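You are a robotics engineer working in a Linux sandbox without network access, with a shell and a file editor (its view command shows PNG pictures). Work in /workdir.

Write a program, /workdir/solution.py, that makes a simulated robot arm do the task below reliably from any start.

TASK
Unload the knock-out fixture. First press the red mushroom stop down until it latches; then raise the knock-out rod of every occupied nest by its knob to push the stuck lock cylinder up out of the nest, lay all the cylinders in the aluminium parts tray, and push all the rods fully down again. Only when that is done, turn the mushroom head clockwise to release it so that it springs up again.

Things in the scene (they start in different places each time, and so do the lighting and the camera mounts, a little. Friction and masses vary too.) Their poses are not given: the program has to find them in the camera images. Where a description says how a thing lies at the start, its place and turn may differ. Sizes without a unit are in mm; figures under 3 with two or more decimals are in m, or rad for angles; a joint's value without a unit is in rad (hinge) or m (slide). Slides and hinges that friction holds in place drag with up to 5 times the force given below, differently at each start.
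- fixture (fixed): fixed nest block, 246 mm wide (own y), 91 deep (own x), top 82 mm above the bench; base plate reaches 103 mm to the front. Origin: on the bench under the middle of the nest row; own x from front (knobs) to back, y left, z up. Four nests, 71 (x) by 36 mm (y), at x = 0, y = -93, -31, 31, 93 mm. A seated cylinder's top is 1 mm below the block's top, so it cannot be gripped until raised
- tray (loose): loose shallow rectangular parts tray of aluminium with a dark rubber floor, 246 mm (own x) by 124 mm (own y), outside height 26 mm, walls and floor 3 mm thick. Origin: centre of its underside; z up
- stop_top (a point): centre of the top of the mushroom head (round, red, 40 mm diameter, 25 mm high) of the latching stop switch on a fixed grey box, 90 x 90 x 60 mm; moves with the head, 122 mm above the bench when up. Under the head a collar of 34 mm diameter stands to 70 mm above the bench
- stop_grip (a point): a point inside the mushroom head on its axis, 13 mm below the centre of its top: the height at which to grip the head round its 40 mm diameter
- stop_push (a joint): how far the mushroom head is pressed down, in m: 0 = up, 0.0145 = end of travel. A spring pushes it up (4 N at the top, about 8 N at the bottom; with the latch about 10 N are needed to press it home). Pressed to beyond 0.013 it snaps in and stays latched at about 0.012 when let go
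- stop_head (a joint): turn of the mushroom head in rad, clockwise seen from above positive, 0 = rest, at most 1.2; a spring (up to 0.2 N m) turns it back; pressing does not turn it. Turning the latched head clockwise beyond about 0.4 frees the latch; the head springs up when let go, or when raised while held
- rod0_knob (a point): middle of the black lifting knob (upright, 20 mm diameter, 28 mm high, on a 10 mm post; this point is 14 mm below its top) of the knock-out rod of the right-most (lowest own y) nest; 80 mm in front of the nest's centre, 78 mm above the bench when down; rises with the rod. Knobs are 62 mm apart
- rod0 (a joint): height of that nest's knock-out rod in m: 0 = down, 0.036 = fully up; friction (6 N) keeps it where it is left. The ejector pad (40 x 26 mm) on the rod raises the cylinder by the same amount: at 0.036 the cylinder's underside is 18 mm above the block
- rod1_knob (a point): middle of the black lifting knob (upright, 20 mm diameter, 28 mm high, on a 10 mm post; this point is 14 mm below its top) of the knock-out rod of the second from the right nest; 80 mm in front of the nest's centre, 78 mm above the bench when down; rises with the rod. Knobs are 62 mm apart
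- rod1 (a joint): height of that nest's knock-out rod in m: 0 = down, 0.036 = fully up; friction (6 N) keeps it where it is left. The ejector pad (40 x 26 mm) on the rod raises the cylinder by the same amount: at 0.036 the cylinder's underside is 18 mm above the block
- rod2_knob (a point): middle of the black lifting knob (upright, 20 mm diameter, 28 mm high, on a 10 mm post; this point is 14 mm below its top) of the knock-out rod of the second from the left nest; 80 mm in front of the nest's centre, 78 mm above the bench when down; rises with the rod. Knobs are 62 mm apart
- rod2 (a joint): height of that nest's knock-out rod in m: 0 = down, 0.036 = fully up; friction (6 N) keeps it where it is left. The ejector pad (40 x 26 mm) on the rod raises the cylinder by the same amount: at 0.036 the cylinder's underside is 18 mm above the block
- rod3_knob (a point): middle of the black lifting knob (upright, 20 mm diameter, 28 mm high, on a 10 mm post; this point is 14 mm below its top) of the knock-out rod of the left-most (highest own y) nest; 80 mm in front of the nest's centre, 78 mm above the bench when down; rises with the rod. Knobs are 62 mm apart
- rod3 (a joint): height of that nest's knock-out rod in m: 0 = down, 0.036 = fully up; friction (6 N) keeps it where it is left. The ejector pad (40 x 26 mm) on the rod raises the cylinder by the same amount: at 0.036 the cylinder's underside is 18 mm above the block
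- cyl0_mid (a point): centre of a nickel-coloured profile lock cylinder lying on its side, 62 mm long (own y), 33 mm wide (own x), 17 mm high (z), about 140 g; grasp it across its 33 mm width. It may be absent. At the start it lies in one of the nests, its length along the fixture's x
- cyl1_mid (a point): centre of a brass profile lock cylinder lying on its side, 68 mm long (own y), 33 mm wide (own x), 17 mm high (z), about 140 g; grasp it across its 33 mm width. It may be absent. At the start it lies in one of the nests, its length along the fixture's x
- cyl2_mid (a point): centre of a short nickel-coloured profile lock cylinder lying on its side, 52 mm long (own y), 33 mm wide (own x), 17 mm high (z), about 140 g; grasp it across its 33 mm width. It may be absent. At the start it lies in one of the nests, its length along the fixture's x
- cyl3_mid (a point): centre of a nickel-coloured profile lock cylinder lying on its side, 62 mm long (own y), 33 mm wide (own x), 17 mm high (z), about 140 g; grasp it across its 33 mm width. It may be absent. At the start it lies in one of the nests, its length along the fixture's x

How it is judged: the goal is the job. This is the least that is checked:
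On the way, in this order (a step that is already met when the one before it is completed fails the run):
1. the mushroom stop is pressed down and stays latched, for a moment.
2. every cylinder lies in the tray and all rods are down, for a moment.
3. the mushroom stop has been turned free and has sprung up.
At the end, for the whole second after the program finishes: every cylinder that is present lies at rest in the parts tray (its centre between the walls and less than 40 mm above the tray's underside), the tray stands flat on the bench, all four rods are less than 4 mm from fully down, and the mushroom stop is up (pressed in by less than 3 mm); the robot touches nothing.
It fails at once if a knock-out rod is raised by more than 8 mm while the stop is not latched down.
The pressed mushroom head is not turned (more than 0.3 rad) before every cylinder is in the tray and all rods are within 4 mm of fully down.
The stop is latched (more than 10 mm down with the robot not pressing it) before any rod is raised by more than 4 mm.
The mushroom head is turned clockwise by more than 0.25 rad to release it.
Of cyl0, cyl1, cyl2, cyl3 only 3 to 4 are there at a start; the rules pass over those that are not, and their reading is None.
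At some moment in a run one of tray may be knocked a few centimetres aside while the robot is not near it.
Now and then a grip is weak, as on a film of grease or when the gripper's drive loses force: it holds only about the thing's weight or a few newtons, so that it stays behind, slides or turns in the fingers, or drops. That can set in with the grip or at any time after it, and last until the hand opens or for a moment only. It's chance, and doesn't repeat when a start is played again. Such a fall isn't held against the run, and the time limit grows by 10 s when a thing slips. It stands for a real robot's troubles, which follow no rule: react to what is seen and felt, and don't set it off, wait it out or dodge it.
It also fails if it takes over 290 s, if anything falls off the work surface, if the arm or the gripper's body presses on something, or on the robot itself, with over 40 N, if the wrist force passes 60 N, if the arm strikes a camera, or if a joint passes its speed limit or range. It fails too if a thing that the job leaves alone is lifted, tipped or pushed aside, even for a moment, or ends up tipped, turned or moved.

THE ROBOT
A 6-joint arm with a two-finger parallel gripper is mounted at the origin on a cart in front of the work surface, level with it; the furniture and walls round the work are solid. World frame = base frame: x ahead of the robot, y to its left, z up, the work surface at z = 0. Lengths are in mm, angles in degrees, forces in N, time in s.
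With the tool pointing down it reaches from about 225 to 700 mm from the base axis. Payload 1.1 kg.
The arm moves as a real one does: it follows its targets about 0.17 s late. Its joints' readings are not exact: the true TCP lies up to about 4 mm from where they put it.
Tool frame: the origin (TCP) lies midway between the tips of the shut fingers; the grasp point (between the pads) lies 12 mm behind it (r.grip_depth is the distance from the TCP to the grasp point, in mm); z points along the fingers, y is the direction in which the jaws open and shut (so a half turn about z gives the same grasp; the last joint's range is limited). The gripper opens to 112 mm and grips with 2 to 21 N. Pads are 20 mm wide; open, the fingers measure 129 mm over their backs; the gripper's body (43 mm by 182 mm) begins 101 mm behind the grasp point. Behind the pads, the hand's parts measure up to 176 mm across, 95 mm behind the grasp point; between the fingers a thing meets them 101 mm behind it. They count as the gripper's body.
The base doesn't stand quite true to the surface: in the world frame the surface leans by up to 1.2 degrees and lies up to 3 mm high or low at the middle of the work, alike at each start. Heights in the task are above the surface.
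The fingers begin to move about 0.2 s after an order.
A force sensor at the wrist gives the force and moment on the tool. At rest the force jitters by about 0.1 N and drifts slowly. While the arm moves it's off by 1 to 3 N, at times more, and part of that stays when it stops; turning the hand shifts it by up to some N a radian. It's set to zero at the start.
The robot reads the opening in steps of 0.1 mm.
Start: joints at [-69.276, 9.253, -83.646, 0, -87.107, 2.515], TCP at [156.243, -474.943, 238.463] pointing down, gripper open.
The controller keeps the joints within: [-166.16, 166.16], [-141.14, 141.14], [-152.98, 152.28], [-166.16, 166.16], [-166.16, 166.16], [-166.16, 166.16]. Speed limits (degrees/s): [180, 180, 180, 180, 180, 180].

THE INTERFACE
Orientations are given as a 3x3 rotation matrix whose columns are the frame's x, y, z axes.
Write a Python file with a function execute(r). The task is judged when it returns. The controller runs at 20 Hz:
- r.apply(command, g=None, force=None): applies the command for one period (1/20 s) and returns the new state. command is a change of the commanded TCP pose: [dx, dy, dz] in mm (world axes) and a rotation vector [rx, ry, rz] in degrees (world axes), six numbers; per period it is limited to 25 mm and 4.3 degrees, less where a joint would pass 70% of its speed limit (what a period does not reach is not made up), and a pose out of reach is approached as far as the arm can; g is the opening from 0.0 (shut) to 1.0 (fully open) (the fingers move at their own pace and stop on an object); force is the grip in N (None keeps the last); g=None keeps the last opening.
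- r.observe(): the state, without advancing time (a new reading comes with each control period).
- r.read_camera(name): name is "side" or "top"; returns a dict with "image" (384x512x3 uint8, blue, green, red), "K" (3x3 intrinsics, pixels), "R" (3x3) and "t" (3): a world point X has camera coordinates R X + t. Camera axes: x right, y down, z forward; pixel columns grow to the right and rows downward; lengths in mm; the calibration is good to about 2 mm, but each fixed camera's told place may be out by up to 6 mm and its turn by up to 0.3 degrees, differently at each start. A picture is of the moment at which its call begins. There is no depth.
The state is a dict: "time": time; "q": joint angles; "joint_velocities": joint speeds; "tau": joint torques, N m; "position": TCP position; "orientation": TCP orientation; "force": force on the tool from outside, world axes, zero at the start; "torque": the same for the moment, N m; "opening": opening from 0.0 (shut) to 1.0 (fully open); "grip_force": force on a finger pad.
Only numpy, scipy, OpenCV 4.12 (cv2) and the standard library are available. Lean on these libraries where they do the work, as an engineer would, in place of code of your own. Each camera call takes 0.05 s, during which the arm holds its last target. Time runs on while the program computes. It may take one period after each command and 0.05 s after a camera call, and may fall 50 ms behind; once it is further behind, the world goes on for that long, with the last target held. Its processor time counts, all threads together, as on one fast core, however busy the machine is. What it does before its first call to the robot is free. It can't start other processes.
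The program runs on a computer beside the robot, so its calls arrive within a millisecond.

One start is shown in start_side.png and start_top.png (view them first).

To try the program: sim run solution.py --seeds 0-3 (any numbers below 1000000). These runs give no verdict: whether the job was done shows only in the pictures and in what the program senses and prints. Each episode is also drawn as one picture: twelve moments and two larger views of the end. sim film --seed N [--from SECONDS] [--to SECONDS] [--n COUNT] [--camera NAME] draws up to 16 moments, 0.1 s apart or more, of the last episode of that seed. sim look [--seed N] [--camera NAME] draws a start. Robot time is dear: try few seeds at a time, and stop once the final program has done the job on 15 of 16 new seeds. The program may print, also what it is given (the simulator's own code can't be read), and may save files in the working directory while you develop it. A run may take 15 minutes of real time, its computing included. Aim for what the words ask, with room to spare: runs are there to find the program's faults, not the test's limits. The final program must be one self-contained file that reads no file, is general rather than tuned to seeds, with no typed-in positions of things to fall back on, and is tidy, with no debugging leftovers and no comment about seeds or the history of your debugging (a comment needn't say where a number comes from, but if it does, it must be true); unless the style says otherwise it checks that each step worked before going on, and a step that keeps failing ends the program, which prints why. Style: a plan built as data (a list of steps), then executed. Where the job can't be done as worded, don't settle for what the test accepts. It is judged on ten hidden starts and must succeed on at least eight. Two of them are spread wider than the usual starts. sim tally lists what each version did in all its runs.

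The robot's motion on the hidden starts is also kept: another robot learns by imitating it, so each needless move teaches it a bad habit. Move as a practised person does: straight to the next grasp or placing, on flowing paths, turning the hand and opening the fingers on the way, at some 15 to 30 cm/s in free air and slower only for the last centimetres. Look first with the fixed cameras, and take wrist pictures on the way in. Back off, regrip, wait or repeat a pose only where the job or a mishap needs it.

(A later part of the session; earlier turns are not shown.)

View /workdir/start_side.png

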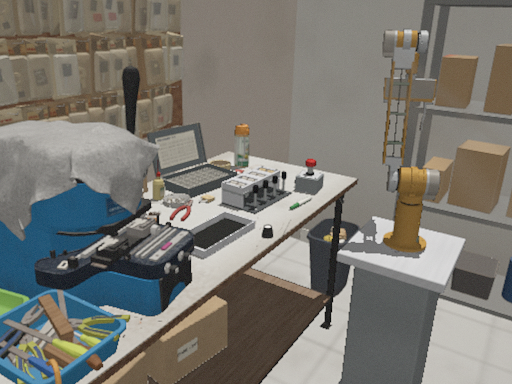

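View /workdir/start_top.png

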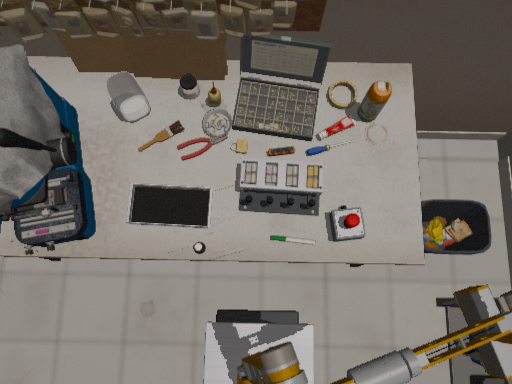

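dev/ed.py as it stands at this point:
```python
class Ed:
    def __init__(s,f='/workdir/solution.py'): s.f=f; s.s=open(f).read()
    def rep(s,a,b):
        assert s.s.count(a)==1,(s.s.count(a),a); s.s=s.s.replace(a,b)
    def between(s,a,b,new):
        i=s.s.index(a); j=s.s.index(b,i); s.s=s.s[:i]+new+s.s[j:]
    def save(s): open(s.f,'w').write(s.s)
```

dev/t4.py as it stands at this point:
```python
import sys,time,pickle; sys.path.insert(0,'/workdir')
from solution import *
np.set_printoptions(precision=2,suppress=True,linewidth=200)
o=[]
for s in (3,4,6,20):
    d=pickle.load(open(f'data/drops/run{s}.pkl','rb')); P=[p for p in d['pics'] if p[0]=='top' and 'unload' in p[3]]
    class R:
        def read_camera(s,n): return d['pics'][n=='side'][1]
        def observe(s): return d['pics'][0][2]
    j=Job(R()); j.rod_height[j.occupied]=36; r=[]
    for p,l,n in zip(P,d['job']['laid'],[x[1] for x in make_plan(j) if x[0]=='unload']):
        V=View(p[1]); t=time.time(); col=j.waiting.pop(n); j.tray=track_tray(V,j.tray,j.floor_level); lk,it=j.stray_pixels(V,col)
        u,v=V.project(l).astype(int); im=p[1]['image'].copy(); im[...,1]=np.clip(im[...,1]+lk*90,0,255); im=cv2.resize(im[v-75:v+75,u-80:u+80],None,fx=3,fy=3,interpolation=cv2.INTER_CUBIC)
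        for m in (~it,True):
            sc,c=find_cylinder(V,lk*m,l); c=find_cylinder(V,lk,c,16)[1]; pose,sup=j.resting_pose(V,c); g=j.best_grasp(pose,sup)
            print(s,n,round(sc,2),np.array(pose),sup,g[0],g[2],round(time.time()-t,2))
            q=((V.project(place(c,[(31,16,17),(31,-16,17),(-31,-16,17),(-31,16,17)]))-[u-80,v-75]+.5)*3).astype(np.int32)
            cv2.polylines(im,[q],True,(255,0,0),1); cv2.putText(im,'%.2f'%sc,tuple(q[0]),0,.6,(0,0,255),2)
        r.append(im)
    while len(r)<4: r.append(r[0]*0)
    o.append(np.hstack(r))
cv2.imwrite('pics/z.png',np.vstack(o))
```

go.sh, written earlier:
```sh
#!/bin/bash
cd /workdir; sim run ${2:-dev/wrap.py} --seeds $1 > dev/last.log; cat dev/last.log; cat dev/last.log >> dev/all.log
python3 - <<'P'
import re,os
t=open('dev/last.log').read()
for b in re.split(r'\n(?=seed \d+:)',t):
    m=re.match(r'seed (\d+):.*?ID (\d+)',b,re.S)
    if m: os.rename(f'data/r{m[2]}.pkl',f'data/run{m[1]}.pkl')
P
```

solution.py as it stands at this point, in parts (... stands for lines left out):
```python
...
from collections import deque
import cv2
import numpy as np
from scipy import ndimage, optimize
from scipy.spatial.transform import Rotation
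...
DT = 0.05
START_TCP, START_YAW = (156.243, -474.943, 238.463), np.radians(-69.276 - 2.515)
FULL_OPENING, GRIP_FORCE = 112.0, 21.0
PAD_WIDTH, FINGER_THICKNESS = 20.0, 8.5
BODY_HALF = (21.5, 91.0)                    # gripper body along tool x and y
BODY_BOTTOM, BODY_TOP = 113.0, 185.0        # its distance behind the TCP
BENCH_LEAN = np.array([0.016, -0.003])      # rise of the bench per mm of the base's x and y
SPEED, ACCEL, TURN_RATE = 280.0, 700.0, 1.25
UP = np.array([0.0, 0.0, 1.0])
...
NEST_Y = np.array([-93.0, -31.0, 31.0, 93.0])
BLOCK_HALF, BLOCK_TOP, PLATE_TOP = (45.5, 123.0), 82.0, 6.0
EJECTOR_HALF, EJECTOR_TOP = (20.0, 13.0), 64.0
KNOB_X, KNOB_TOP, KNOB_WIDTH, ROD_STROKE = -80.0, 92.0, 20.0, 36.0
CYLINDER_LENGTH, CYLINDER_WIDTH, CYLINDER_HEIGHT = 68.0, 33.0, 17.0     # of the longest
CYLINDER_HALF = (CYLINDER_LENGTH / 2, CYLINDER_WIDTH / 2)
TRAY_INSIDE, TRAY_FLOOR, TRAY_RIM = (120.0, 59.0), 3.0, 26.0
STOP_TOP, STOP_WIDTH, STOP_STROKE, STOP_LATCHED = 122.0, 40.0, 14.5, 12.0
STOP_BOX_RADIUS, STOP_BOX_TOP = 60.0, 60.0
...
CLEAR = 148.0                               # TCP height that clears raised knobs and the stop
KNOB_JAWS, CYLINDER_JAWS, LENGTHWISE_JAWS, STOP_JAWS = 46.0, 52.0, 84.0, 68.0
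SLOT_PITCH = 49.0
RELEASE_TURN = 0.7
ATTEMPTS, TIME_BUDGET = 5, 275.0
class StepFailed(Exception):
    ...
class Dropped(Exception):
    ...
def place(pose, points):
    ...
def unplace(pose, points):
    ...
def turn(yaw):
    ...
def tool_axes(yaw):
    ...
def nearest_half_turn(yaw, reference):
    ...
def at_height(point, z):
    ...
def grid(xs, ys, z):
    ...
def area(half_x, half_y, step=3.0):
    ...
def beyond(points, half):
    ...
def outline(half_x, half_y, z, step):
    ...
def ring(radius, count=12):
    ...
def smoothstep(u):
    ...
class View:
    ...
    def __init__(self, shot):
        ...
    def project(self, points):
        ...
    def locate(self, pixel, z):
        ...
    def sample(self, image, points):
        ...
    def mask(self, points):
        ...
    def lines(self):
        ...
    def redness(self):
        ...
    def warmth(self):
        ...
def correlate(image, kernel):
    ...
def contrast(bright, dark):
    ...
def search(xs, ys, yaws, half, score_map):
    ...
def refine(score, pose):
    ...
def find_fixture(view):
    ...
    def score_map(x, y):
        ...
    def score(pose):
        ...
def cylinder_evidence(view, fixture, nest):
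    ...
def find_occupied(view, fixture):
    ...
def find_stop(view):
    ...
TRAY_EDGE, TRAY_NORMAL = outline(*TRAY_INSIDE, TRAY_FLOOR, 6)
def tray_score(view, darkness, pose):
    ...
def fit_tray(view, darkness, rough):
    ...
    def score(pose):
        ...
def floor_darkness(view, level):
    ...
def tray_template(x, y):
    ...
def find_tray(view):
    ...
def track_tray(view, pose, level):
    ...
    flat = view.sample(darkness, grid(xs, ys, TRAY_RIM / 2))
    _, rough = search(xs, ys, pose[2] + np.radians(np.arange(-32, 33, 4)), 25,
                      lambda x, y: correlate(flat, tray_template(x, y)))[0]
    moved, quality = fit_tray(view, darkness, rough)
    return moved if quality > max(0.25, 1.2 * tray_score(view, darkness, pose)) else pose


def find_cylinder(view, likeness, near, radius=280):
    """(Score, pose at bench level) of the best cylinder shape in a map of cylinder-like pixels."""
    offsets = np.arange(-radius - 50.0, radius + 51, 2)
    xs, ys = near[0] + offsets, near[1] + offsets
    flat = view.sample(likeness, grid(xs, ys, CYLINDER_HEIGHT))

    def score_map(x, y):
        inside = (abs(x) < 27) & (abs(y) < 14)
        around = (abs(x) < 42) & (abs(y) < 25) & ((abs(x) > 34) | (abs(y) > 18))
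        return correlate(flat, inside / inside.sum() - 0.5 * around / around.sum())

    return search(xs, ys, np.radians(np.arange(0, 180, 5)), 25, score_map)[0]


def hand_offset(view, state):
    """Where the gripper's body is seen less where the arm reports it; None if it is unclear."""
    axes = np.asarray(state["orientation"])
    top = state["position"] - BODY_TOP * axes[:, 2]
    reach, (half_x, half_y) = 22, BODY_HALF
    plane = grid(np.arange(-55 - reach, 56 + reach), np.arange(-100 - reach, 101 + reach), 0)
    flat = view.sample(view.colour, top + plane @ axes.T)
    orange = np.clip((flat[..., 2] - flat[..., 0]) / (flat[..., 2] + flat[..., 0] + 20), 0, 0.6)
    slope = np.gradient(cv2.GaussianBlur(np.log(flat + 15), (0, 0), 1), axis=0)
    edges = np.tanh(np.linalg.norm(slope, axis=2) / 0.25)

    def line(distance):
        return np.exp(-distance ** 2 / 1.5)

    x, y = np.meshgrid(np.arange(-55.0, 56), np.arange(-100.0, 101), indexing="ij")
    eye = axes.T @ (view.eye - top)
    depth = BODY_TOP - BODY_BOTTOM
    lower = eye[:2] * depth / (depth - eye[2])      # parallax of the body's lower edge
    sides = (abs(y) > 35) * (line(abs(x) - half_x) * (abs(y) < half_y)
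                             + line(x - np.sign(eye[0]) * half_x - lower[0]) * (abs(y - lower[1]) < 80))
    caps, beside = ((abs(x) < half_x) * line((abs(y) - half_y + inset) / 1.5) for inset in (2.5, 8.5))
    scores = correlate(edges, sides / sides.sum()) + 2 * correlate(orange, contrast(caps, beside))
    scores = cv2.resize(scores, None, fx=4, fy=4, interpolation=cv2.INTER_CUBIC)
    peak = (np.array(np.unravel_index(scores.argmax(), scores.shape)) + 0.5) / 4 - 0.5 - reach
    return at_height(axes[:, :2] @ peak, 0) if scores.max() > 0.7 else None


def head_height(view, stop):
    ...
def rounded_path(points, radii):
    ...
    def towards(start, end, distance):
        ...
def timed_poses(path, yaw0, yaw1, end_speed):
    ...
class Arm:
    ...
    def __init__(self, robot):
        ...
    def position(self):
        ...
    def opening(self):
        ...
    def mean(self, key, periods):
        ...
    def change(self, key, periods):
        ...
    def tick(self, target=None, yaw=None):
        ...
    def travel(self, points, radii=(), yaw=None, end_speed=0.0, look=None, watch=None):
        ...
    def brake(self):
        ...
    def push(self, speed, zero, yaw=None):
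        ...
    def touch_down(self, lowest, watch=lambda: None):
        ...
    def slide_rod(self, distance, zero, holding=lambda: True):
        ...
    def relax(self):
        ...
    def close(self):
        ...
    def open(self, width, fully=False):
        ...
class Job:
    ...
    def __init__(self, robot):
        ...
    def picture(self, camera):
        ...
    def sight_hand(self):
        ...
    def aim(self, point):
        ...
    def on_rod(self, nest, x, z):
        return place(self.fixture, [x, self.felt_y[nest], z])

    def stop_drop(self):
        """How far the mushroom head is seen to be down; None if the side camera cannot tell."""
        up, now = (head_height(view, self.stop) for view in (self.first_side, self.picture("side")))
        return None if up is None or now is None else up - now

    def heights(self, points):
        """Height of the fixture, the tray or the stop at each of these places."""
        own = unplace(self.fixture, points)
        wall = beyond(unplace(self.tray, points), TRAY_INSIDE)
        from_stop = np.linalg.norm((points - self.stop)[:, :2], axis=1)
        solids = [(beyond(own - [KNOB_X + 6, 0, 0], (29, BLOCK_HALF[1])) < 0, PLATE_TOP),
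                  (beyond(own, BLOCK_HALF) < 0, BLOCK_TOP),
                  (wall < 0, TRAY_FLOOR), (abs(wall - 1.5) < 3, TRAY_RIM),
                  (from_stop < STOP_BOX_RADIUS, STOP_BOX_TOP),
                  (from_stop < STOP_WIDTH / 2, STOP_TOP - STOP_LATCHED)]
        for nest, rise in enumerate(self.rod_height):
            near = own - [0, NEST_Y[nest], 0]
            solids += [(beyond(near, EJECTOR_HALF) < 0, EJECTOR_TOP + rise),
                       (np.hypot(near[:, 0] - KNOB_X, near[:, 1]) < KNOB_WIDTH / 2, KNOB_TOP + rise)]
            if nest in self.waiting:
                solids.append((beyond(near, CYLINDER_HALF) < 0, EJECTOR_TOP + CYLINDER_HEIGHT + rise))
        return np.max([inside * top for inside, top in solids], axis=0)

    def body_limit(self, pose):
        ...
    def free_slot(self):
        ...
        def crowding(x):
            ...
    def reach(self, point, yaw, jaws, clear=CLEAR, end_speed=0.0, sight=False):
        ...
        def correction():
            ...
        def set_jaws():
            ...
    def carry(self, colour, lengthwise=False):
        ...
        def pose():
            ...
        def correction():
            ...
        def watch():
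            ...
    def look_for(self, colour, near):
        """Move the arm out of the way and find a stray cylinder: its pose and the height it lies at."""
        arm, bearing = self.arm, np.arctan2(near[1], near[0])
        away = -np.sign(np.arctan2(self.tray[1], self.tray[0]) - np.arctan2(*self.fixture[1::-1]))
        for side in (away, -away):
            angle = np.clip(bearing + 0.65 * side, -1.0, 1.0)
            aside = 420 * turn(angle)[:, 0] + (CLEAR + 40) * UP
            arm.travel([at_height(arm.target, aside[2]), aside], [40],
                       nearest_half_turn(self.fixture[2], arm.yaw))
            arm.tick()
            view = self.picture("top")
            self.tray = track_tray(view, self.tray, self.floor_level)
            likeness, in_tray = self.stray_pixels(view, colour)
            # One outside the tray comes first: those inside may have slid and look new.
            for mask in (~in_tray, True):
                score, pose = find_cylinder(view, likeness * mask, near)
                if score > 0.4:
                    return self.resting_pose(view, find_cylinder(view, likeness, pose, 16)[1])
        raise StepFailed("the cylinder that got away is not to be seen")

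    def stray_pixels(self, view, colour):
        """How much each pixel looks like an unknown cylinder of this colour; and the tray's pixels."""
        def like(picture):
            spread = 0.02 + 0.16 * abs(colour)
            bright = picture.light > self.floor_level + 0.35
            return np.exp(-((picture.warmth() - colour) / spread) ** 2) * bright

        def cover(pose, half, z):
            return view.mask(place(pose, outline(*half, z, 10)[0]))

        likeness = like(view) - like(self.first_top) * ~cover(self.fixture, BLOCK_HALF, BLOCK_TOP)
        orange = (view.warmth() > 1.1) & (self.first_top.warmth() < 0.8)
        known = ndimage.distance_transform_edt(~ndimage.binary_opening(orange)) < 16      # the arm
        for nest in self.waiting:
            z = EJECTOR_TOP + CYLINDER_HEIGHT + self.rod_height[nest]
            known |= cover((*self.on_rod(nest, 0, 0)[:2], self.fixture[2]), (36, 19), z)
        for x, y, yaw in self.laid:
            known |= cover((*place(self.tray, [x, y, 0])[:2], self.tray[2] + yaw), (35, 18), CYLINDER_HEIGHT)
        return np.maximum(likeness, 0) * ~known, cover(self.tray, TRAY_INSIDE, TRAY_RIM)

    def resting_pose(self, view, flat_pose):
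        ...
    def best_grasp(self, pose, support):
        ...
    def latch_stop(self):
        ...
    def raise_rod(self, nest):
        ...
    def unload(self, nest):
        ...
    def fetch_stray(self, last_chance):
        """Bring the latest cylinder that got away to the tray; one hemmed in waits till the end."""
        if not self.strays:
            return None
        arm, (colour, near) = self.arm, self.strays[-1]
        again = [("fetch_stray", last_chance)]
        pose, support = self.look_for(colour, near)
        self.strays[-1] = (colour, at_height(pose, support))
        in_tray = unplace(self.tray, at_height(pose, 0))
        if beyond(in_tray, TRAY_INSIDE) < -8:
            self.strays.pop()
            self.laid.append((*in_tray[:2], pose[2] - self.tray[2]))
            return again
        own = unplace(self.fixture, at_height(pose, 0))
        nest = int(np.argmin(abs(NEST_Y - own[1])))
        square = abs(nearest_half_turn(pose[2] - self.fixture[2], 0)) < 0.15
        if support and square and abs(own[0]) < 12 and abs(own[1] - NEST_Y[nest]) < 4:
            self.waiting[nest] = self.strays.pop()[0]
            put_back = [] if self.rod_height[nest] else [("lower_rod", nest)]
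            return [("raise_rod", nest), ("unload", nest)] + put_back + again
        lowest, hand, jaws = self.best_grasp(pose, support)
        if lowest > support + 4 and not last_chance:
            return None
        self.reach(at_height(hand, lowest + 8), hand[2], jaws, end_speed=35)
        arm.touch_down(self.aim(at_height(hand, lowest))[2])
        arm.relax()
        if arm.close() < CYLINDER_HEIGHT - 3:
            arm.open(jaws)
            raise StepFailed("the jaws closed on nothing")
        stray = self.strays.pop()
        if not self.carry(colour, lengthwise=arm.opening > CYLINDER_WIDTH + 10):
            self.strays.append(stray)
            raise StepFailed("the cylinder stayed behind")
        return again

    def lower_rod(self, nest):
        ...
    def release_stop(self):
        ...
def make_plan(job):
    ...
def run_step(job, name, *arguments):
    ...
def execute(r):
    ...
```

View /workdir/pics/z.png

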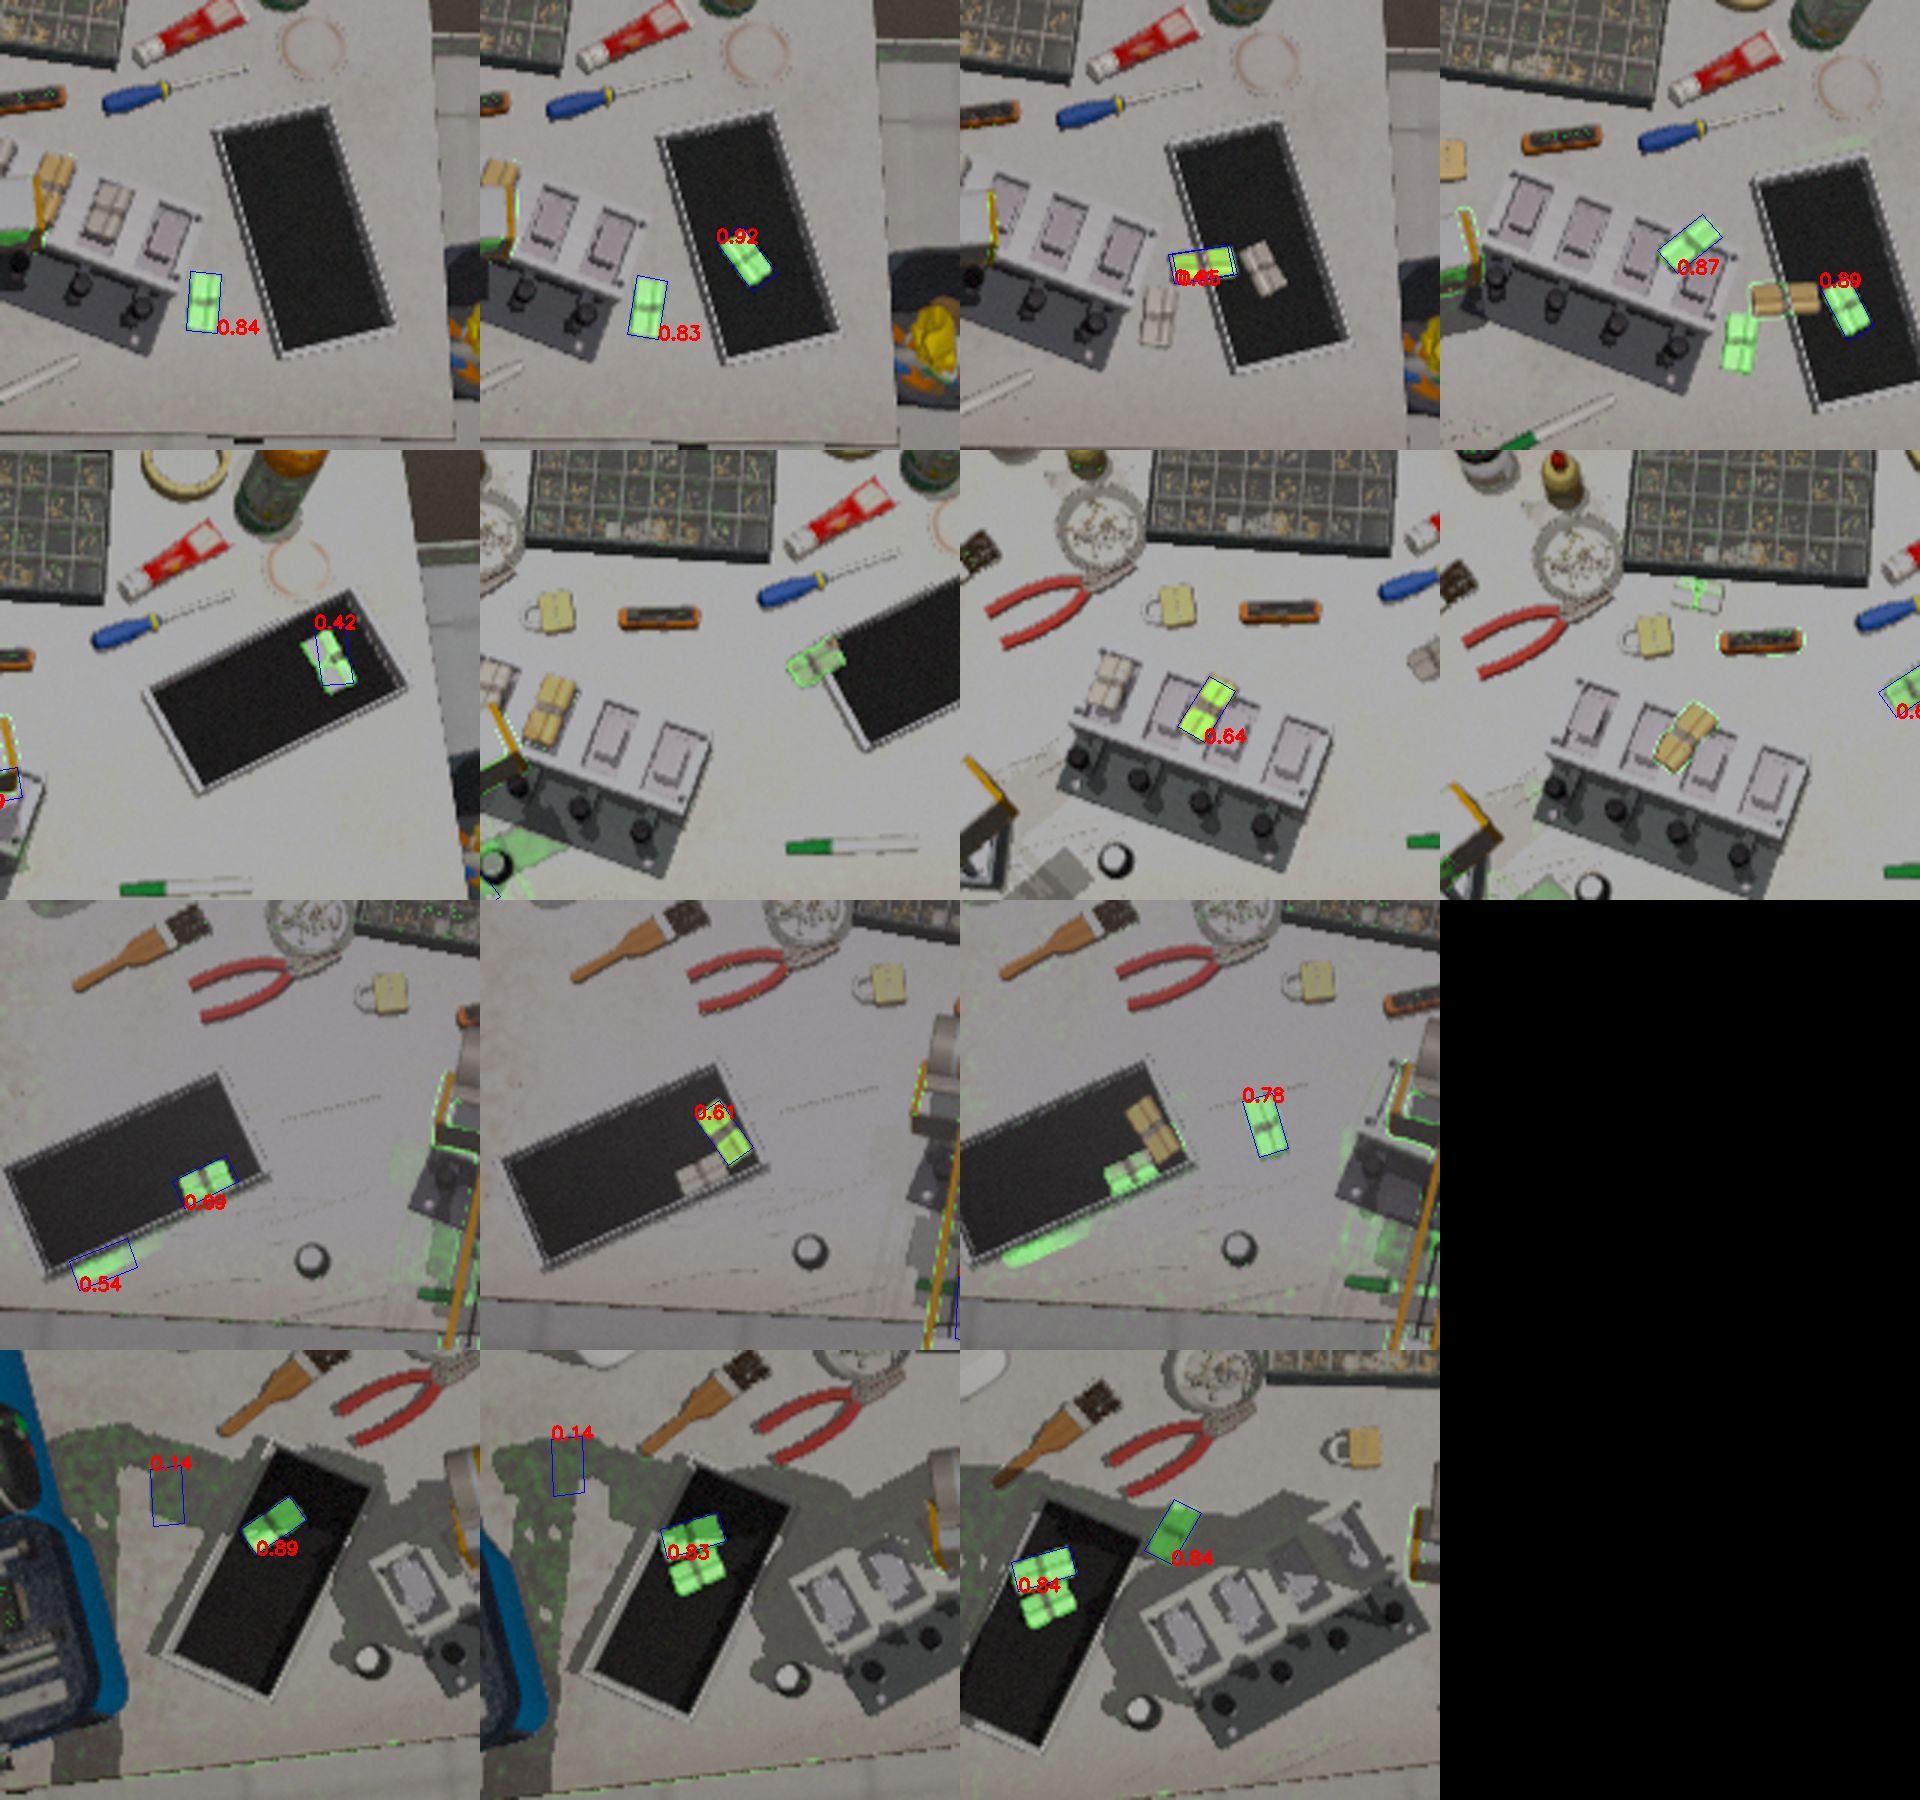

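```bash
cd /workdir; python3 - <<'E'
import sys; sys.path.insert(0,'dev')
from ed import Ed
e=Ed()
e.between('def find_cylinder','def hand_offset','''def cross_marks(flat):
    """Strength of a cylinder's dark cross at each place; its length runs along axis 0."""
    def both(values, shift, axis, combine=np.minimum):
        return combine(np.roll(values, shift, axis), np.roll(values, -shift, axis))

    def dip(axis, length, gap):
        line = ndimage.uniform_filter1d(flat, length, axis=1 - axis)
        return both(line, gap, axis) - line

    slot = both(dip(0, 6, 4), 4, 1)
    groove = both(both(dip(1, 8, 3), 7, 0), 2, 1, np.maximum)
    return np.sqrt(np.prod([np.clip(ndimage.maximum_filter(mark, 3), 0, 0.15)
                            for mark in (slot, groove)], axis=0))


def find_cylinders(view, likeness, near):
    """(Score, pose at bench level) of cylinder shapes in a map of like pixels, best first."""
    offsets = np.arange(-320.0, 321, 2)
    patch = grid(offsets, offsets, CYLINDER_HEIGHT)
    found = []
    for yaw in np.radians(np.arange(0, 180, 6)):
        plane = place((*near[:2], yaw), patch)
        flat = view.sample(likeness, plane)
        inside, around = (ndimage.uniform_filter(flat, size) for size in ((27, 15), (41, 27)))
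        scores = (inside - 0.5 * around) * (0.2 + cross_marks(view.sample(view.light, plane)) / 0.12)
        peaks = (scores == ndimage.maximum_filter(scores, 15)) & (scores > 0.2)
        found += [(scores[i, j], (*plane[i, j, :2], yaw)) for i, j in np.argwhere(peaks)]
    distinct = []
    for score, pose in sorted(found, reverse=True):
        if all(np.linalg.norm(np.subtract(pose, other)[:2]) > 28 for _, other in distinct):
            distinct.append((score, pose))
    return distinct


''')
e.between('            likeness, in_tray = self.stray','        raise StepFailed("the cylinder that got','''            found = find_cylinders(view, self.stray_pixels(view, colour), near)
            if found:
                # A clear one outside the tray comes first: those inside may have slid and look new.
                _, pose = max(found, key=lambda f: (f[0] > 0.35 and not self.in_tray(f[1]), f[0]))
                return self.resting_pose(view, pose)
''')
e.rep('''"""How much each pixel looks like an unknown cylinder of this colour; and the tray's pixels."""''','''"""How much each pixel looks like a cylinder of this colour that is not accounted for."""''')
e.rep('''        orange = (view''','''        floor = np.logical_and(*(cover(self.tray, np.subtract(TRAY_INSIDE, 3), z)
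                                 for z in (TRAY_FLOOR, TRAY_RIM)))
        likeness[floor] = 1 - floor_darkness(view, self.floor_level)[floor]
        orange = (view''')
e.rep('return np.maximum(likeness, 0) * ~known, cover(self.tray, TRAY_INSIDE, TRAY_RIM)','return (np.maximum(likeness, 0) * ~known).astype(np.float32)')
e.rep('''    def heights(self''','''    def in_tray(self, pose):
        return beyond(unplace(self.tray, at_height(pose, 0)), TRAY_INSIDE) < -8

    def heights(self''')
e.rep('''        in_tray = unplace(self.tray, at_height(pose, 0))
        if beyond(in_tray, TRAY_INSIDE) < -8:
            self.strays.pop()
            self.laid.append((*in_tray[:2], pose[2] - self.tray[2]))''','''        if self.in_tray(pose):
            self.strays.pop()
            self.laid.append((*unplace(self.tray, at_height(pose, 0))[:2], pose[2] - self.tray[2]))''')
e.save()
e=Ed('dev/t4.py')
e.rep('lk,it=','lk=')
e.between('        for m in','pose,sup=','        for sc,c in find_cylinders(V,lk,l):\n            ')
e.save()
E
python3 dev/t4.py
```

View /workdir/pics/z.png

```text
3 0 0.93 [ 466.31 -250.71    3.04] 0.0 0.0 84.0 0.76
3 1 0.95 [ 523.37 -355.31    0.63] 3.0 3.0 52.0 0.76
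3 1 0.93 [ 466.45 -249.63    3.04] 0.0 0.0 84.0 0.76
3 2 0.9 [ 519.94 -359.65    0.52] 3.0 3.0 52.0 0.73
3 2 0.62 [ 524.49 -298.8     1.68] 3.0 3.0 84.0 0.74
3 2 0.27 [ 509.33 -272.5     0.21] 0.0 0.0 84.0 0.75
3 3 0.94 [ 464.67 -250.86    3.04] 0.0 0.0 84.0 0.76
3 3 0.92 [ 506.32 -363.43    0.42] 3.0 3.0 52.0 0.76
3 3 0.62 [ 549.67 -187.83    2.2 ] 82.0 100.0 52.0 0.77
3 3 0.38 [ 512.89 -306.3     2.93] 3.0 3.0 52.0 0.78
3 3 0.36 [ 533.46 -162.32    2.72] 82.0 82.0 84.0 0.78
3 3 0.33 [ 502.74 -335.4     1.88] 3.0 3.0 52.0 0.79
4 0 1.02 [ 632.61 -383.54    0.31] 3.0 3.0 52.0 0.76
4 1 0.92 [ 629.6  -382.86    0.31] 3.0 3.0 52.0 0.77
4 1 0.46 [ 595.61 -192.41    2.09] 3.0 26.0 52.0 0.78
4 1 0.21 [393.08 148.61   1.99] 0.0 27.0 52.0 0.79
4 2 0.63 [537.35  43.95   2.51] 82.0 82.0 84.0 0.58
4 2 0.49 [ 625.61 -400.2     2.51] 3.0 3.0 52.0 0.59
4 2 0.35 [510.91  49.19   0.94] 82.0 82.0 52.0 0.59
4 2 0.25 [ 595.27 -194.95    2.09] 3.0 26.0 52.0 0.59
4 2 0.21 [520.97  74.02   1.36] 82.0 100.0 52.0 0.6
4 2 0.2 [548.23  15.9    1.26] 82.0 100.0 52.0 0.6
4 3 0.66 [ 595.07 -192.39    1.99] 3.0 3.0 52.0 0.57
4 3 0.24 [716.36  23.44   1.26] 0.0 0.0 52.0 0.57
4 3 0.23 [382.67 209.82   1.57] 0.0 0.0 52.0 0.58
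6 3 0.84 [471.62 233.96   2.09] 3.0 3.0 84.0 0.53
6 3 0.28 [383.91 333.76   2.09] 0.0 3.0 52.0 0.53
6 2 0.97 [517.45 218.29   0.63] 3.0 26.0 52.0 0.52
6 2 0.79 [471.35 234.33   2.09] 3.0 3.0 84.0 0.52
6 2 0.35 [482.18 203.55   0.52] 3.0 3.0 84.0 0.53
6 1 0.88 [516.39 218.49   0.63] 3.0 26.0 52.0 0.53
6 1 0.86 [469.93 235.82   2.09] 3.0 3.0 84.0 0.54
6 1 0.81 [524.85  99.04   0.31] 0.0 0.0 52.0 0.54
6 1 0.37 [481.76 203.3    0.52] 3.0 3.0 84.0 0.55
6 1 0.28 [411.84 -84.97   2.93] 0.0 0.0 52.0 0.55
6 1 0.26 [383.52 333.55   1.99] 0.0 3.0 52.0 0.56
20 3 0.28 [583.79 351.9    2.09] 3.0 26.0 52.0 0.54
20 3 0.2 [589.22 315.83   2.2 ] 3.0 3.0 52.0 0.54
20 2 1.01 [534.52 339.95   1.99] 3.0 3.0 52.0 0.53
20 2 0.47 [550.09 369.74   0.21] 3.0 26.0 52.0 0.54
20 2 0.43 [588.31 347.66   1.88] 3.0 26.0 52.0 0.54
20 2 0.3 [584.21 308.39   1.88] 3.0 3.0 52.0 0.55
20 2 0.27 [556.01 321.82   2.51] 3.0 3.0 52.0 0.56
20 1 1.0 [573.68 343.09   1.78] 3.0 3.0 52.0 0.56
20 1 0.99 [534.43 339.46   1.99] 3.0 3.0 52.0 0.56
20 1 0.55 [600.81 207.64   2.51] 0.0 0.0 52.0 0.57
20 1 0.43 [549.37 370.71   0.21] 3.0 26.0 52.0 0.57
20 1 0.2 [554.78 316.04   2.2 ] 3.0 3.0 52.0 0.58
```

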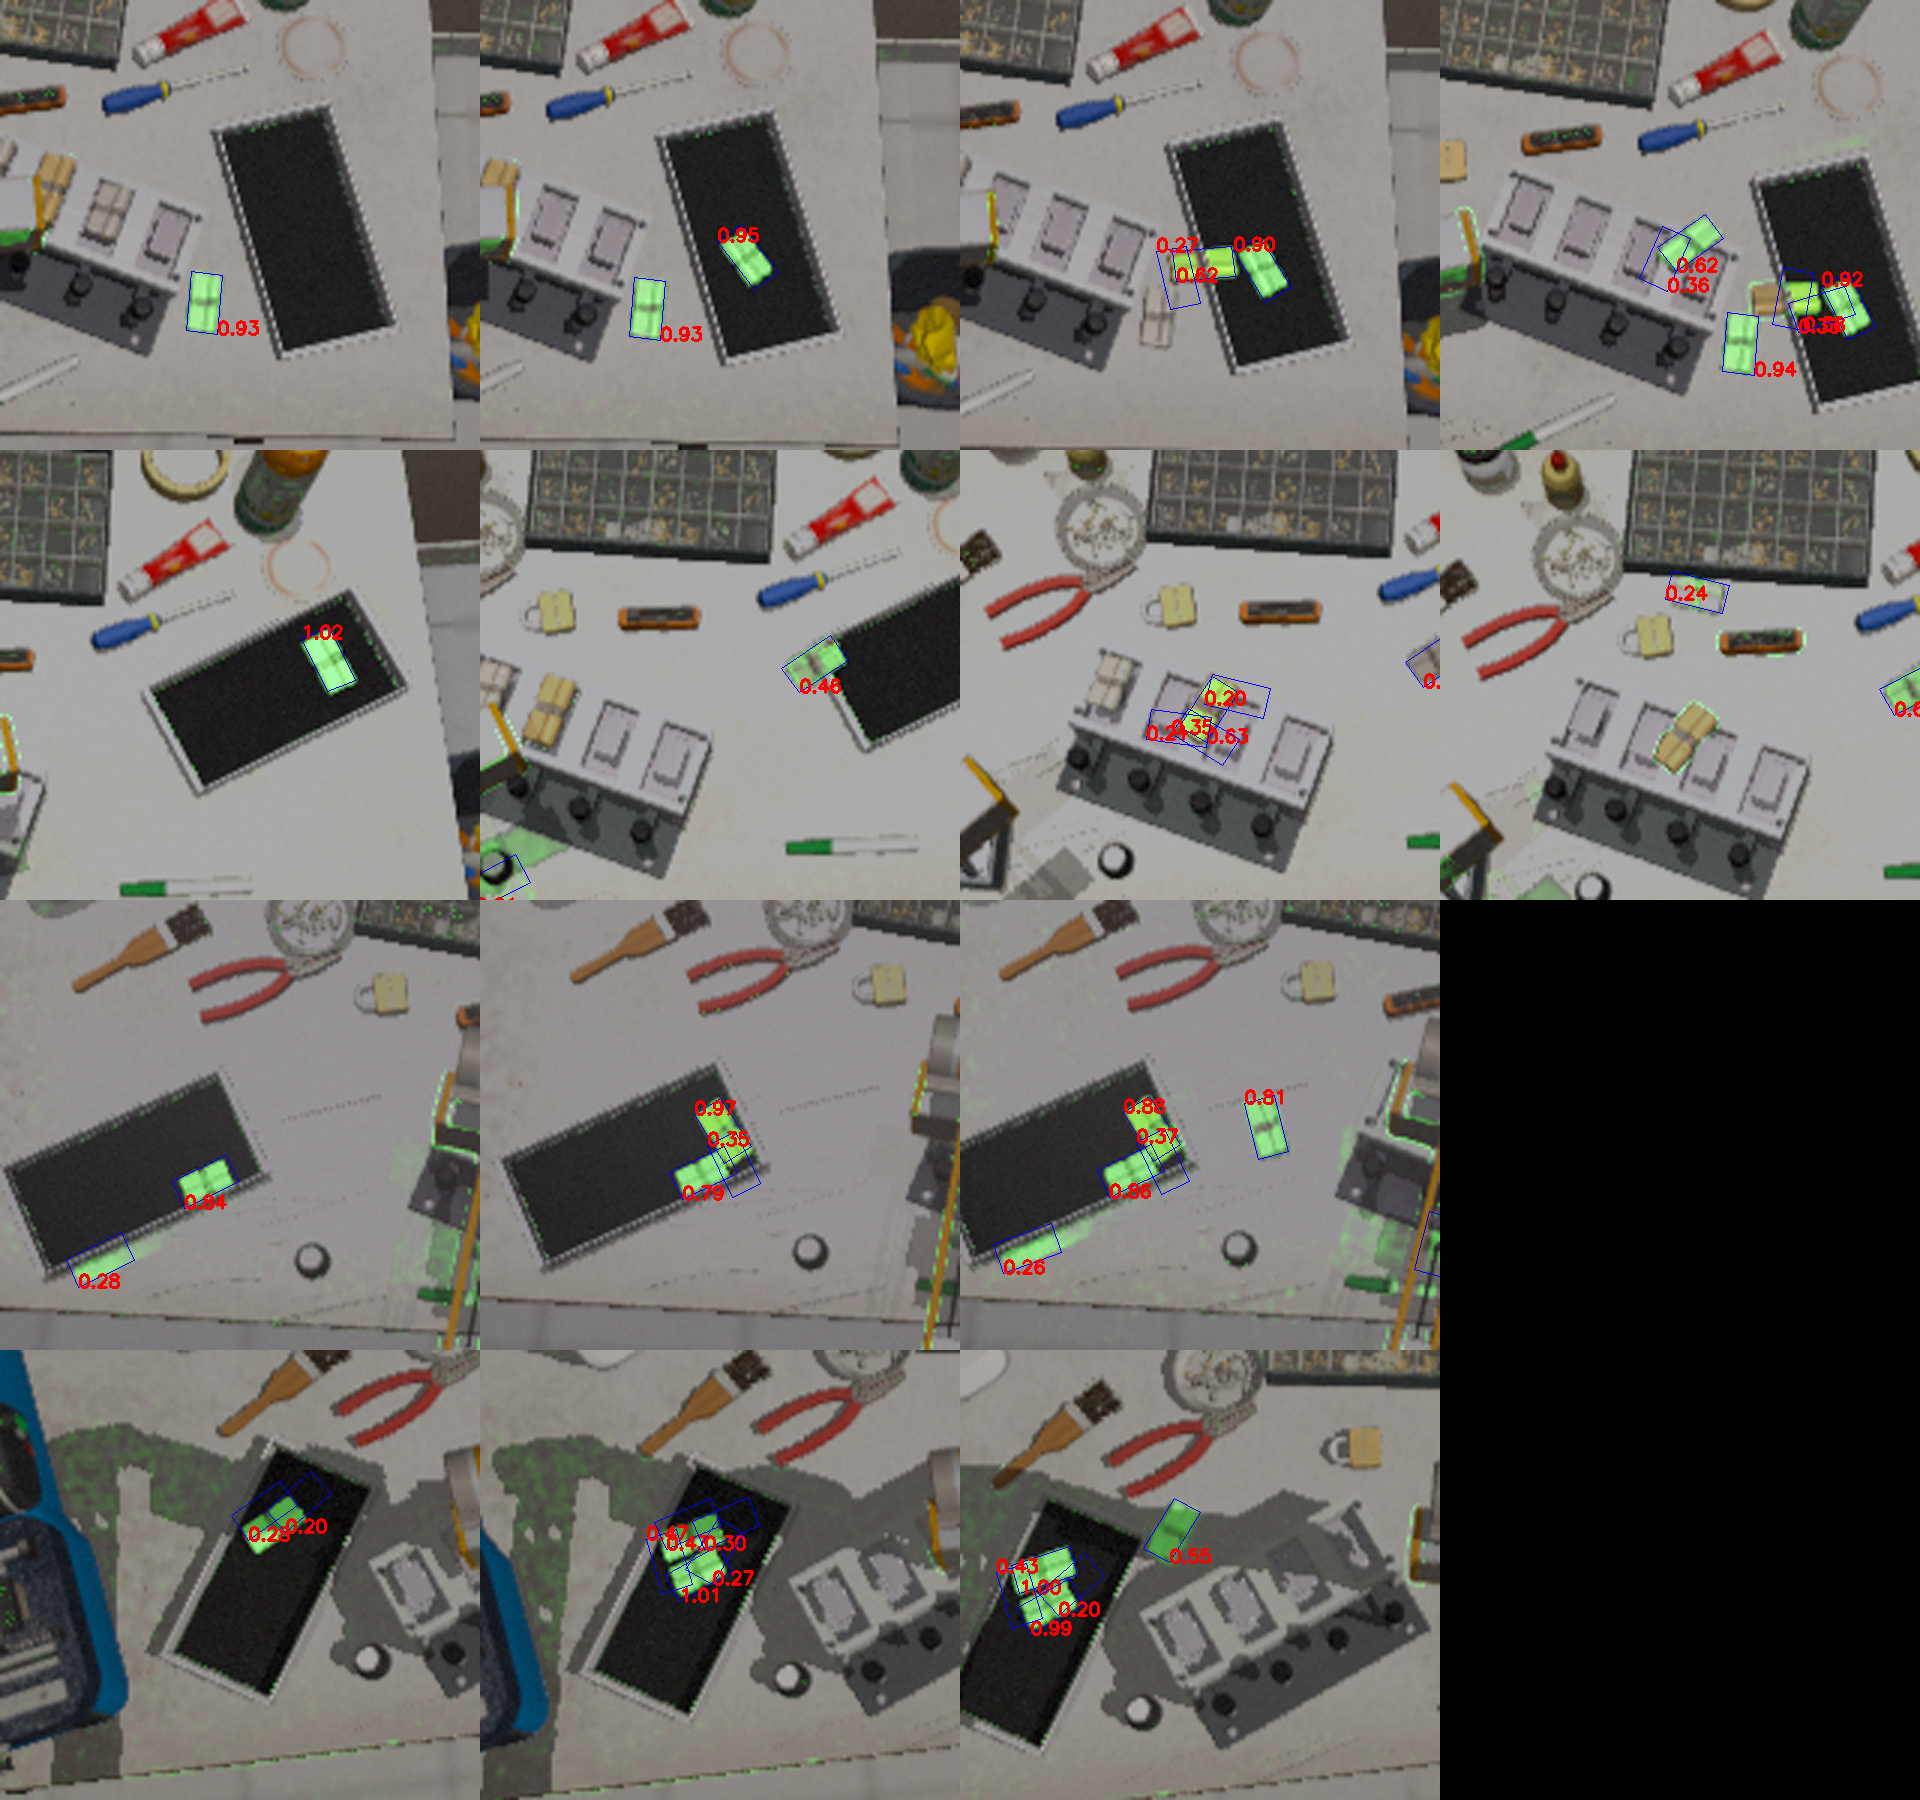

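```bash
cd /workdir; python3 - <<'E'
import sys; sys.path.insert(0,'dev')
from ed import Ed
e=Ed()
e.rep('other)[:2]) > 28','other)[:2]) > 36')
e.rep('''        for side in (away, -away):''','''        best, pose = 0.0, None
        for side in (away, -away):''')
e.between('            found = find_cylinders(view, self','    def stray_pixels','''            for score, found in find_cylinders(view, self.stray_pixels(view, colour), near):
                # A clear one outside the tray comes first: those inside may have slid and look new.
                score += score > 0.4 and not self.in_tray(found)
                if score > best:
                    best, pose = score, found
            if best > 0.4:
                break
        if pose is None:
            raise StepFailed("the cylinder that got away is not to be seen")
        return self.resting_pose(view, pose)

''')
e.save()
E
cat > dev/an.py <<'E'
import sys,pickle,itertools,numpy as np,cv2
sys.path.insert(0,'/workdir')
from solution import *
np.set_printoptions(precision=1,suppress=True,linewidth=220)
tiles=[]
for s in sys.argv[1:]:
    d=pickle.load(open(f'/workdir/data/run{s}.pkl','rb')); L=d['log']; j=d['job']
    G=[(k,list(g)) for k,g in itertools.groupby(L,lambda l:l['tag'])]
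    rods=[g[-1]['position'][2]-g[0]['position'][2] for k,g in G if k=='raise_rod/slide_rod/push']
    lean=lambda p:j['bench']+BENCH_LEAN@(p[:2]-j['fixture'][:2])
    down=[g[-1]['position'][2]-92-lean(g[-1]['position']) for k,g in G if k=='lower_rod/slide_rod/push']
    lay=[g[-1]['position'][2]-3-lean(g[-1]['position']) for k,g in G if k.endswith('carry/relax')]
    jolt=max(np.linalg.norm(g[i]['force']-g[i-4]['force']) for k,g in G if k.endswith('travel') for i in range(7,len(g)))
    weak=[round(l['time'],1) for a,l in zip(L,L[1:]) if l['g']==0 and l['opening']>.1 and abs(l['opening']-a['opening'])<.003 and l['grip_force']<15 and a['grip_force']>1]
    e=None
    for (k,g),(k2,g2) in zip(G,G[1:]):
        if k=='release_stop/close' and k2=='release_stop/push':
            t=g[0]['cmd']; A=np.array([x['orientation'][:2,1] for x in(g[-1],g2[-1])]); b=[x['orientation'][:2,1]@(x['position']-t)[:2] for x in(g[-1],g2[-1])]; e=np.linalg.solve(A,b)
    print(s,'rise',np.array(rods),'down',np.array(down),'lay',np.array(lay),'dy',j['felt_y']-NEST_Y,'stop',j['stop'][:2],'err',e,'jolt %.1f'%jolt,'weak',weak[:1],len(weak))
    T,S=View(d['pics'][-2][1]),View(d['pics'][-1][1]); row=[]
    for V,im,p,w,h in((T,d['pics'][-2][1]['image'],j['tray'],52,52),(T,d['pics'][-2][1]['image'],j['fixture'],52,52),(S,d['pics'][-1][1]['image'],j['fixture'],35,35),(S,d['pics'][-1][1]['image'],j['stop'],20,20)):
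        row.append(cv2.resize(cv2.getRectSubPix(im,(2*w,2*h),tuple(V.project(at_height(p,80 if w==20 else 30)))),(240,240),interpolation=cv2.INTER_CUBIC))
    row=np.hstack(row); cv2.putText(row,s,(3,20),0,.7,(0,255,0),2); tiles.append(row)
if len(tiles)%2: tiles.append(tiles[0]*0)
cv2.imwrite('/workdir/pics/z.png',np.vstack([np.hstack(tiles[i:i+2]) for i in range(0,len(tiles),2)]))
E
dev/go.sh 7-14 | grep -v -e sight -e drawn -e printed; python3 dev/an.py {7..14}
```

View /workdir/pics/z.png

```text
seed 7: ran (62.2 s, 0.25 s of it while the program computed)
  peaks (forces smoothed over 0.04 s; joint_speed as a share of its limit): {'wrist_N': 30.17, 'joint_speed': 0.54}
    done: 4 cylinders in the tray, rods down, stop released
    bench 1.7 ID 728068
seed 8: ran (50.1 s, 0.35 s of it while the program computed)
  peaks (forces smoothed over 0.04 s; joint_speed as a share of its limit): {'wrist_N': 28.36, 'joint_speed': 0.54}
    done: 3 cylinders in the tray, rods down, stop released
    bench 2.8 ID 523610
seed 9: ran (63.81 s, 0.41 s of it while the program computed)
  peaks (forces smoothed over 0.04 s; joint_speed as a share of its limit): {'wrist_N': 28.74, 'joint_speed': 0.54}
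    done: 4 cylinders in the tray, rods down, stop released
    bench 2.7 ID 081164
seed 10: ran (64.36 s, 0.21 s of it while the program computed)
  peaks (forces smoothed over 0.04 s; joint_speed as a share of its limit): {'wrist_N': 29.29, 'joint_speed': 0.39}
    done: 4 cylinders in the tray, rods down, stop released
    bench 2.6 ID 543111
seed 11: ran (49.89 s, 0.24 s of it while the program computed)
  peaks (forces smoothed over 0.04 s; joint_speed as a share of its limit): {'wrist_N': 29.38, 'joint_speed': 0.39}
    done: 3 cylinders in the tray, rods down, stop released
    bench 2.0 ID 081307
seed 12: ran (62.83 s, 0.23 s of it while the program computed)
  peaks (forces smoothed over 0.04 s; joint_speed as a share of its limit): {'wrist_N': 30.44, 'joint_speed': 0.52}
    done: 4 cylinders in the tray, rods down, stop released
    bench 1.4 ID 011011
seed 13: ran (62.1 s, 0.15 s of it while the program computed)
  peaks (forces smoothed over 0.04 s; joint_speed as a share of its limit): {'wrist_N': 29.75, 'joint_speed': 0.53}
    done: 4 cylinders in the tray, rods down, stop released
    bench 1.8 ID 323661
seed 14: ran (61.51 s, 0.16 s of it while the program computed)
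  peaks (forces smoothed over 0.04 s; joint_speed as a share of its limit): {'wrist_N': 29.66, 'joint_speed': 0.39}
    done: 4 cylinders in the tray, rods down, stop released
    bench 1.7 ID 195627
8 run
7 rise [36.6 36.5 36.5 36.5] down [0.3 0.2 0.2 0.2] lay [0.8 1.1 1.2 1.3] dy [-0.   0.7  1.2  1.5] stop [458.3 291.6] err [4.1 2.9] jolt 4.5 weak [] 0
8 rise [36.7 36.7 36.7] down [-0.   0.   0.1] lay [0.3 0.4 0.5] dy [-1.1 -0.4 -0.1  0. ] stop [ 526.3 -363.2] err [ 4.  -2.9] jolt 3.8 weak [] 0
9 rise [36.6 36.6 36.6 36.6] down [0.2 0.2 0.2 0.4] lay [0.5 0.6 0.7 0.8] dy [-0.1  0.5  0.4  1. ] stop [ 501.3 -336.3] err [ 3.  -2.1] jolt 3.7 weak [] 0
10 rise [36.7 36.7 36.6 36.6] down [0.3 0.2 0.3 0.2] lay [1.1 1.2 1.3 1.4] dy [0.3 0.8 1.4 1.6] stop [561.2 330.6] err [5.2 0.4] jolt 4.3 weak [] 0
11 rise [36.7 36.6 36.7] down [0.1 0.1 0.1] lay [0.3 0.4 0.5] dy [0.  2.1 3.2 3. ] stop [ 409.  -409.8] err [ 4.  -4.1] jolt 3.2 weak [] 0
12 rise [36.6 36.9 36.5 36.5] down [0.4 0.3 0.3 0.2] lay [1.3 1.4 1.5 1.5] dy [-0.   0.1  0.3  1.1] stop [429.8 261.5] err [4.3 3.1] jolt 4.8 weak [] 0
13 rise [36.6 36.5 36.5 36.5] down [0.4 0.4 0.4 0.3] lay [1.3 1.4 1.5 1.6] dy [0.4 1.3 1.8 3.1] stop [553.3 268.8] err [3.4 1.7] jolt 3.9 weak [] 0
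14 rise [36.8 36.7 36.6 36.6] down [-0.2 -0.2 -0.1 -0. ] lay [0.2 0.3 0.4 0.6] dy [-0.9 -0.5 -0.1  0.3] stop [ 558.8 -351.2] err [ 4.7 -1.9] jolt 4.1 weak [] 0
```

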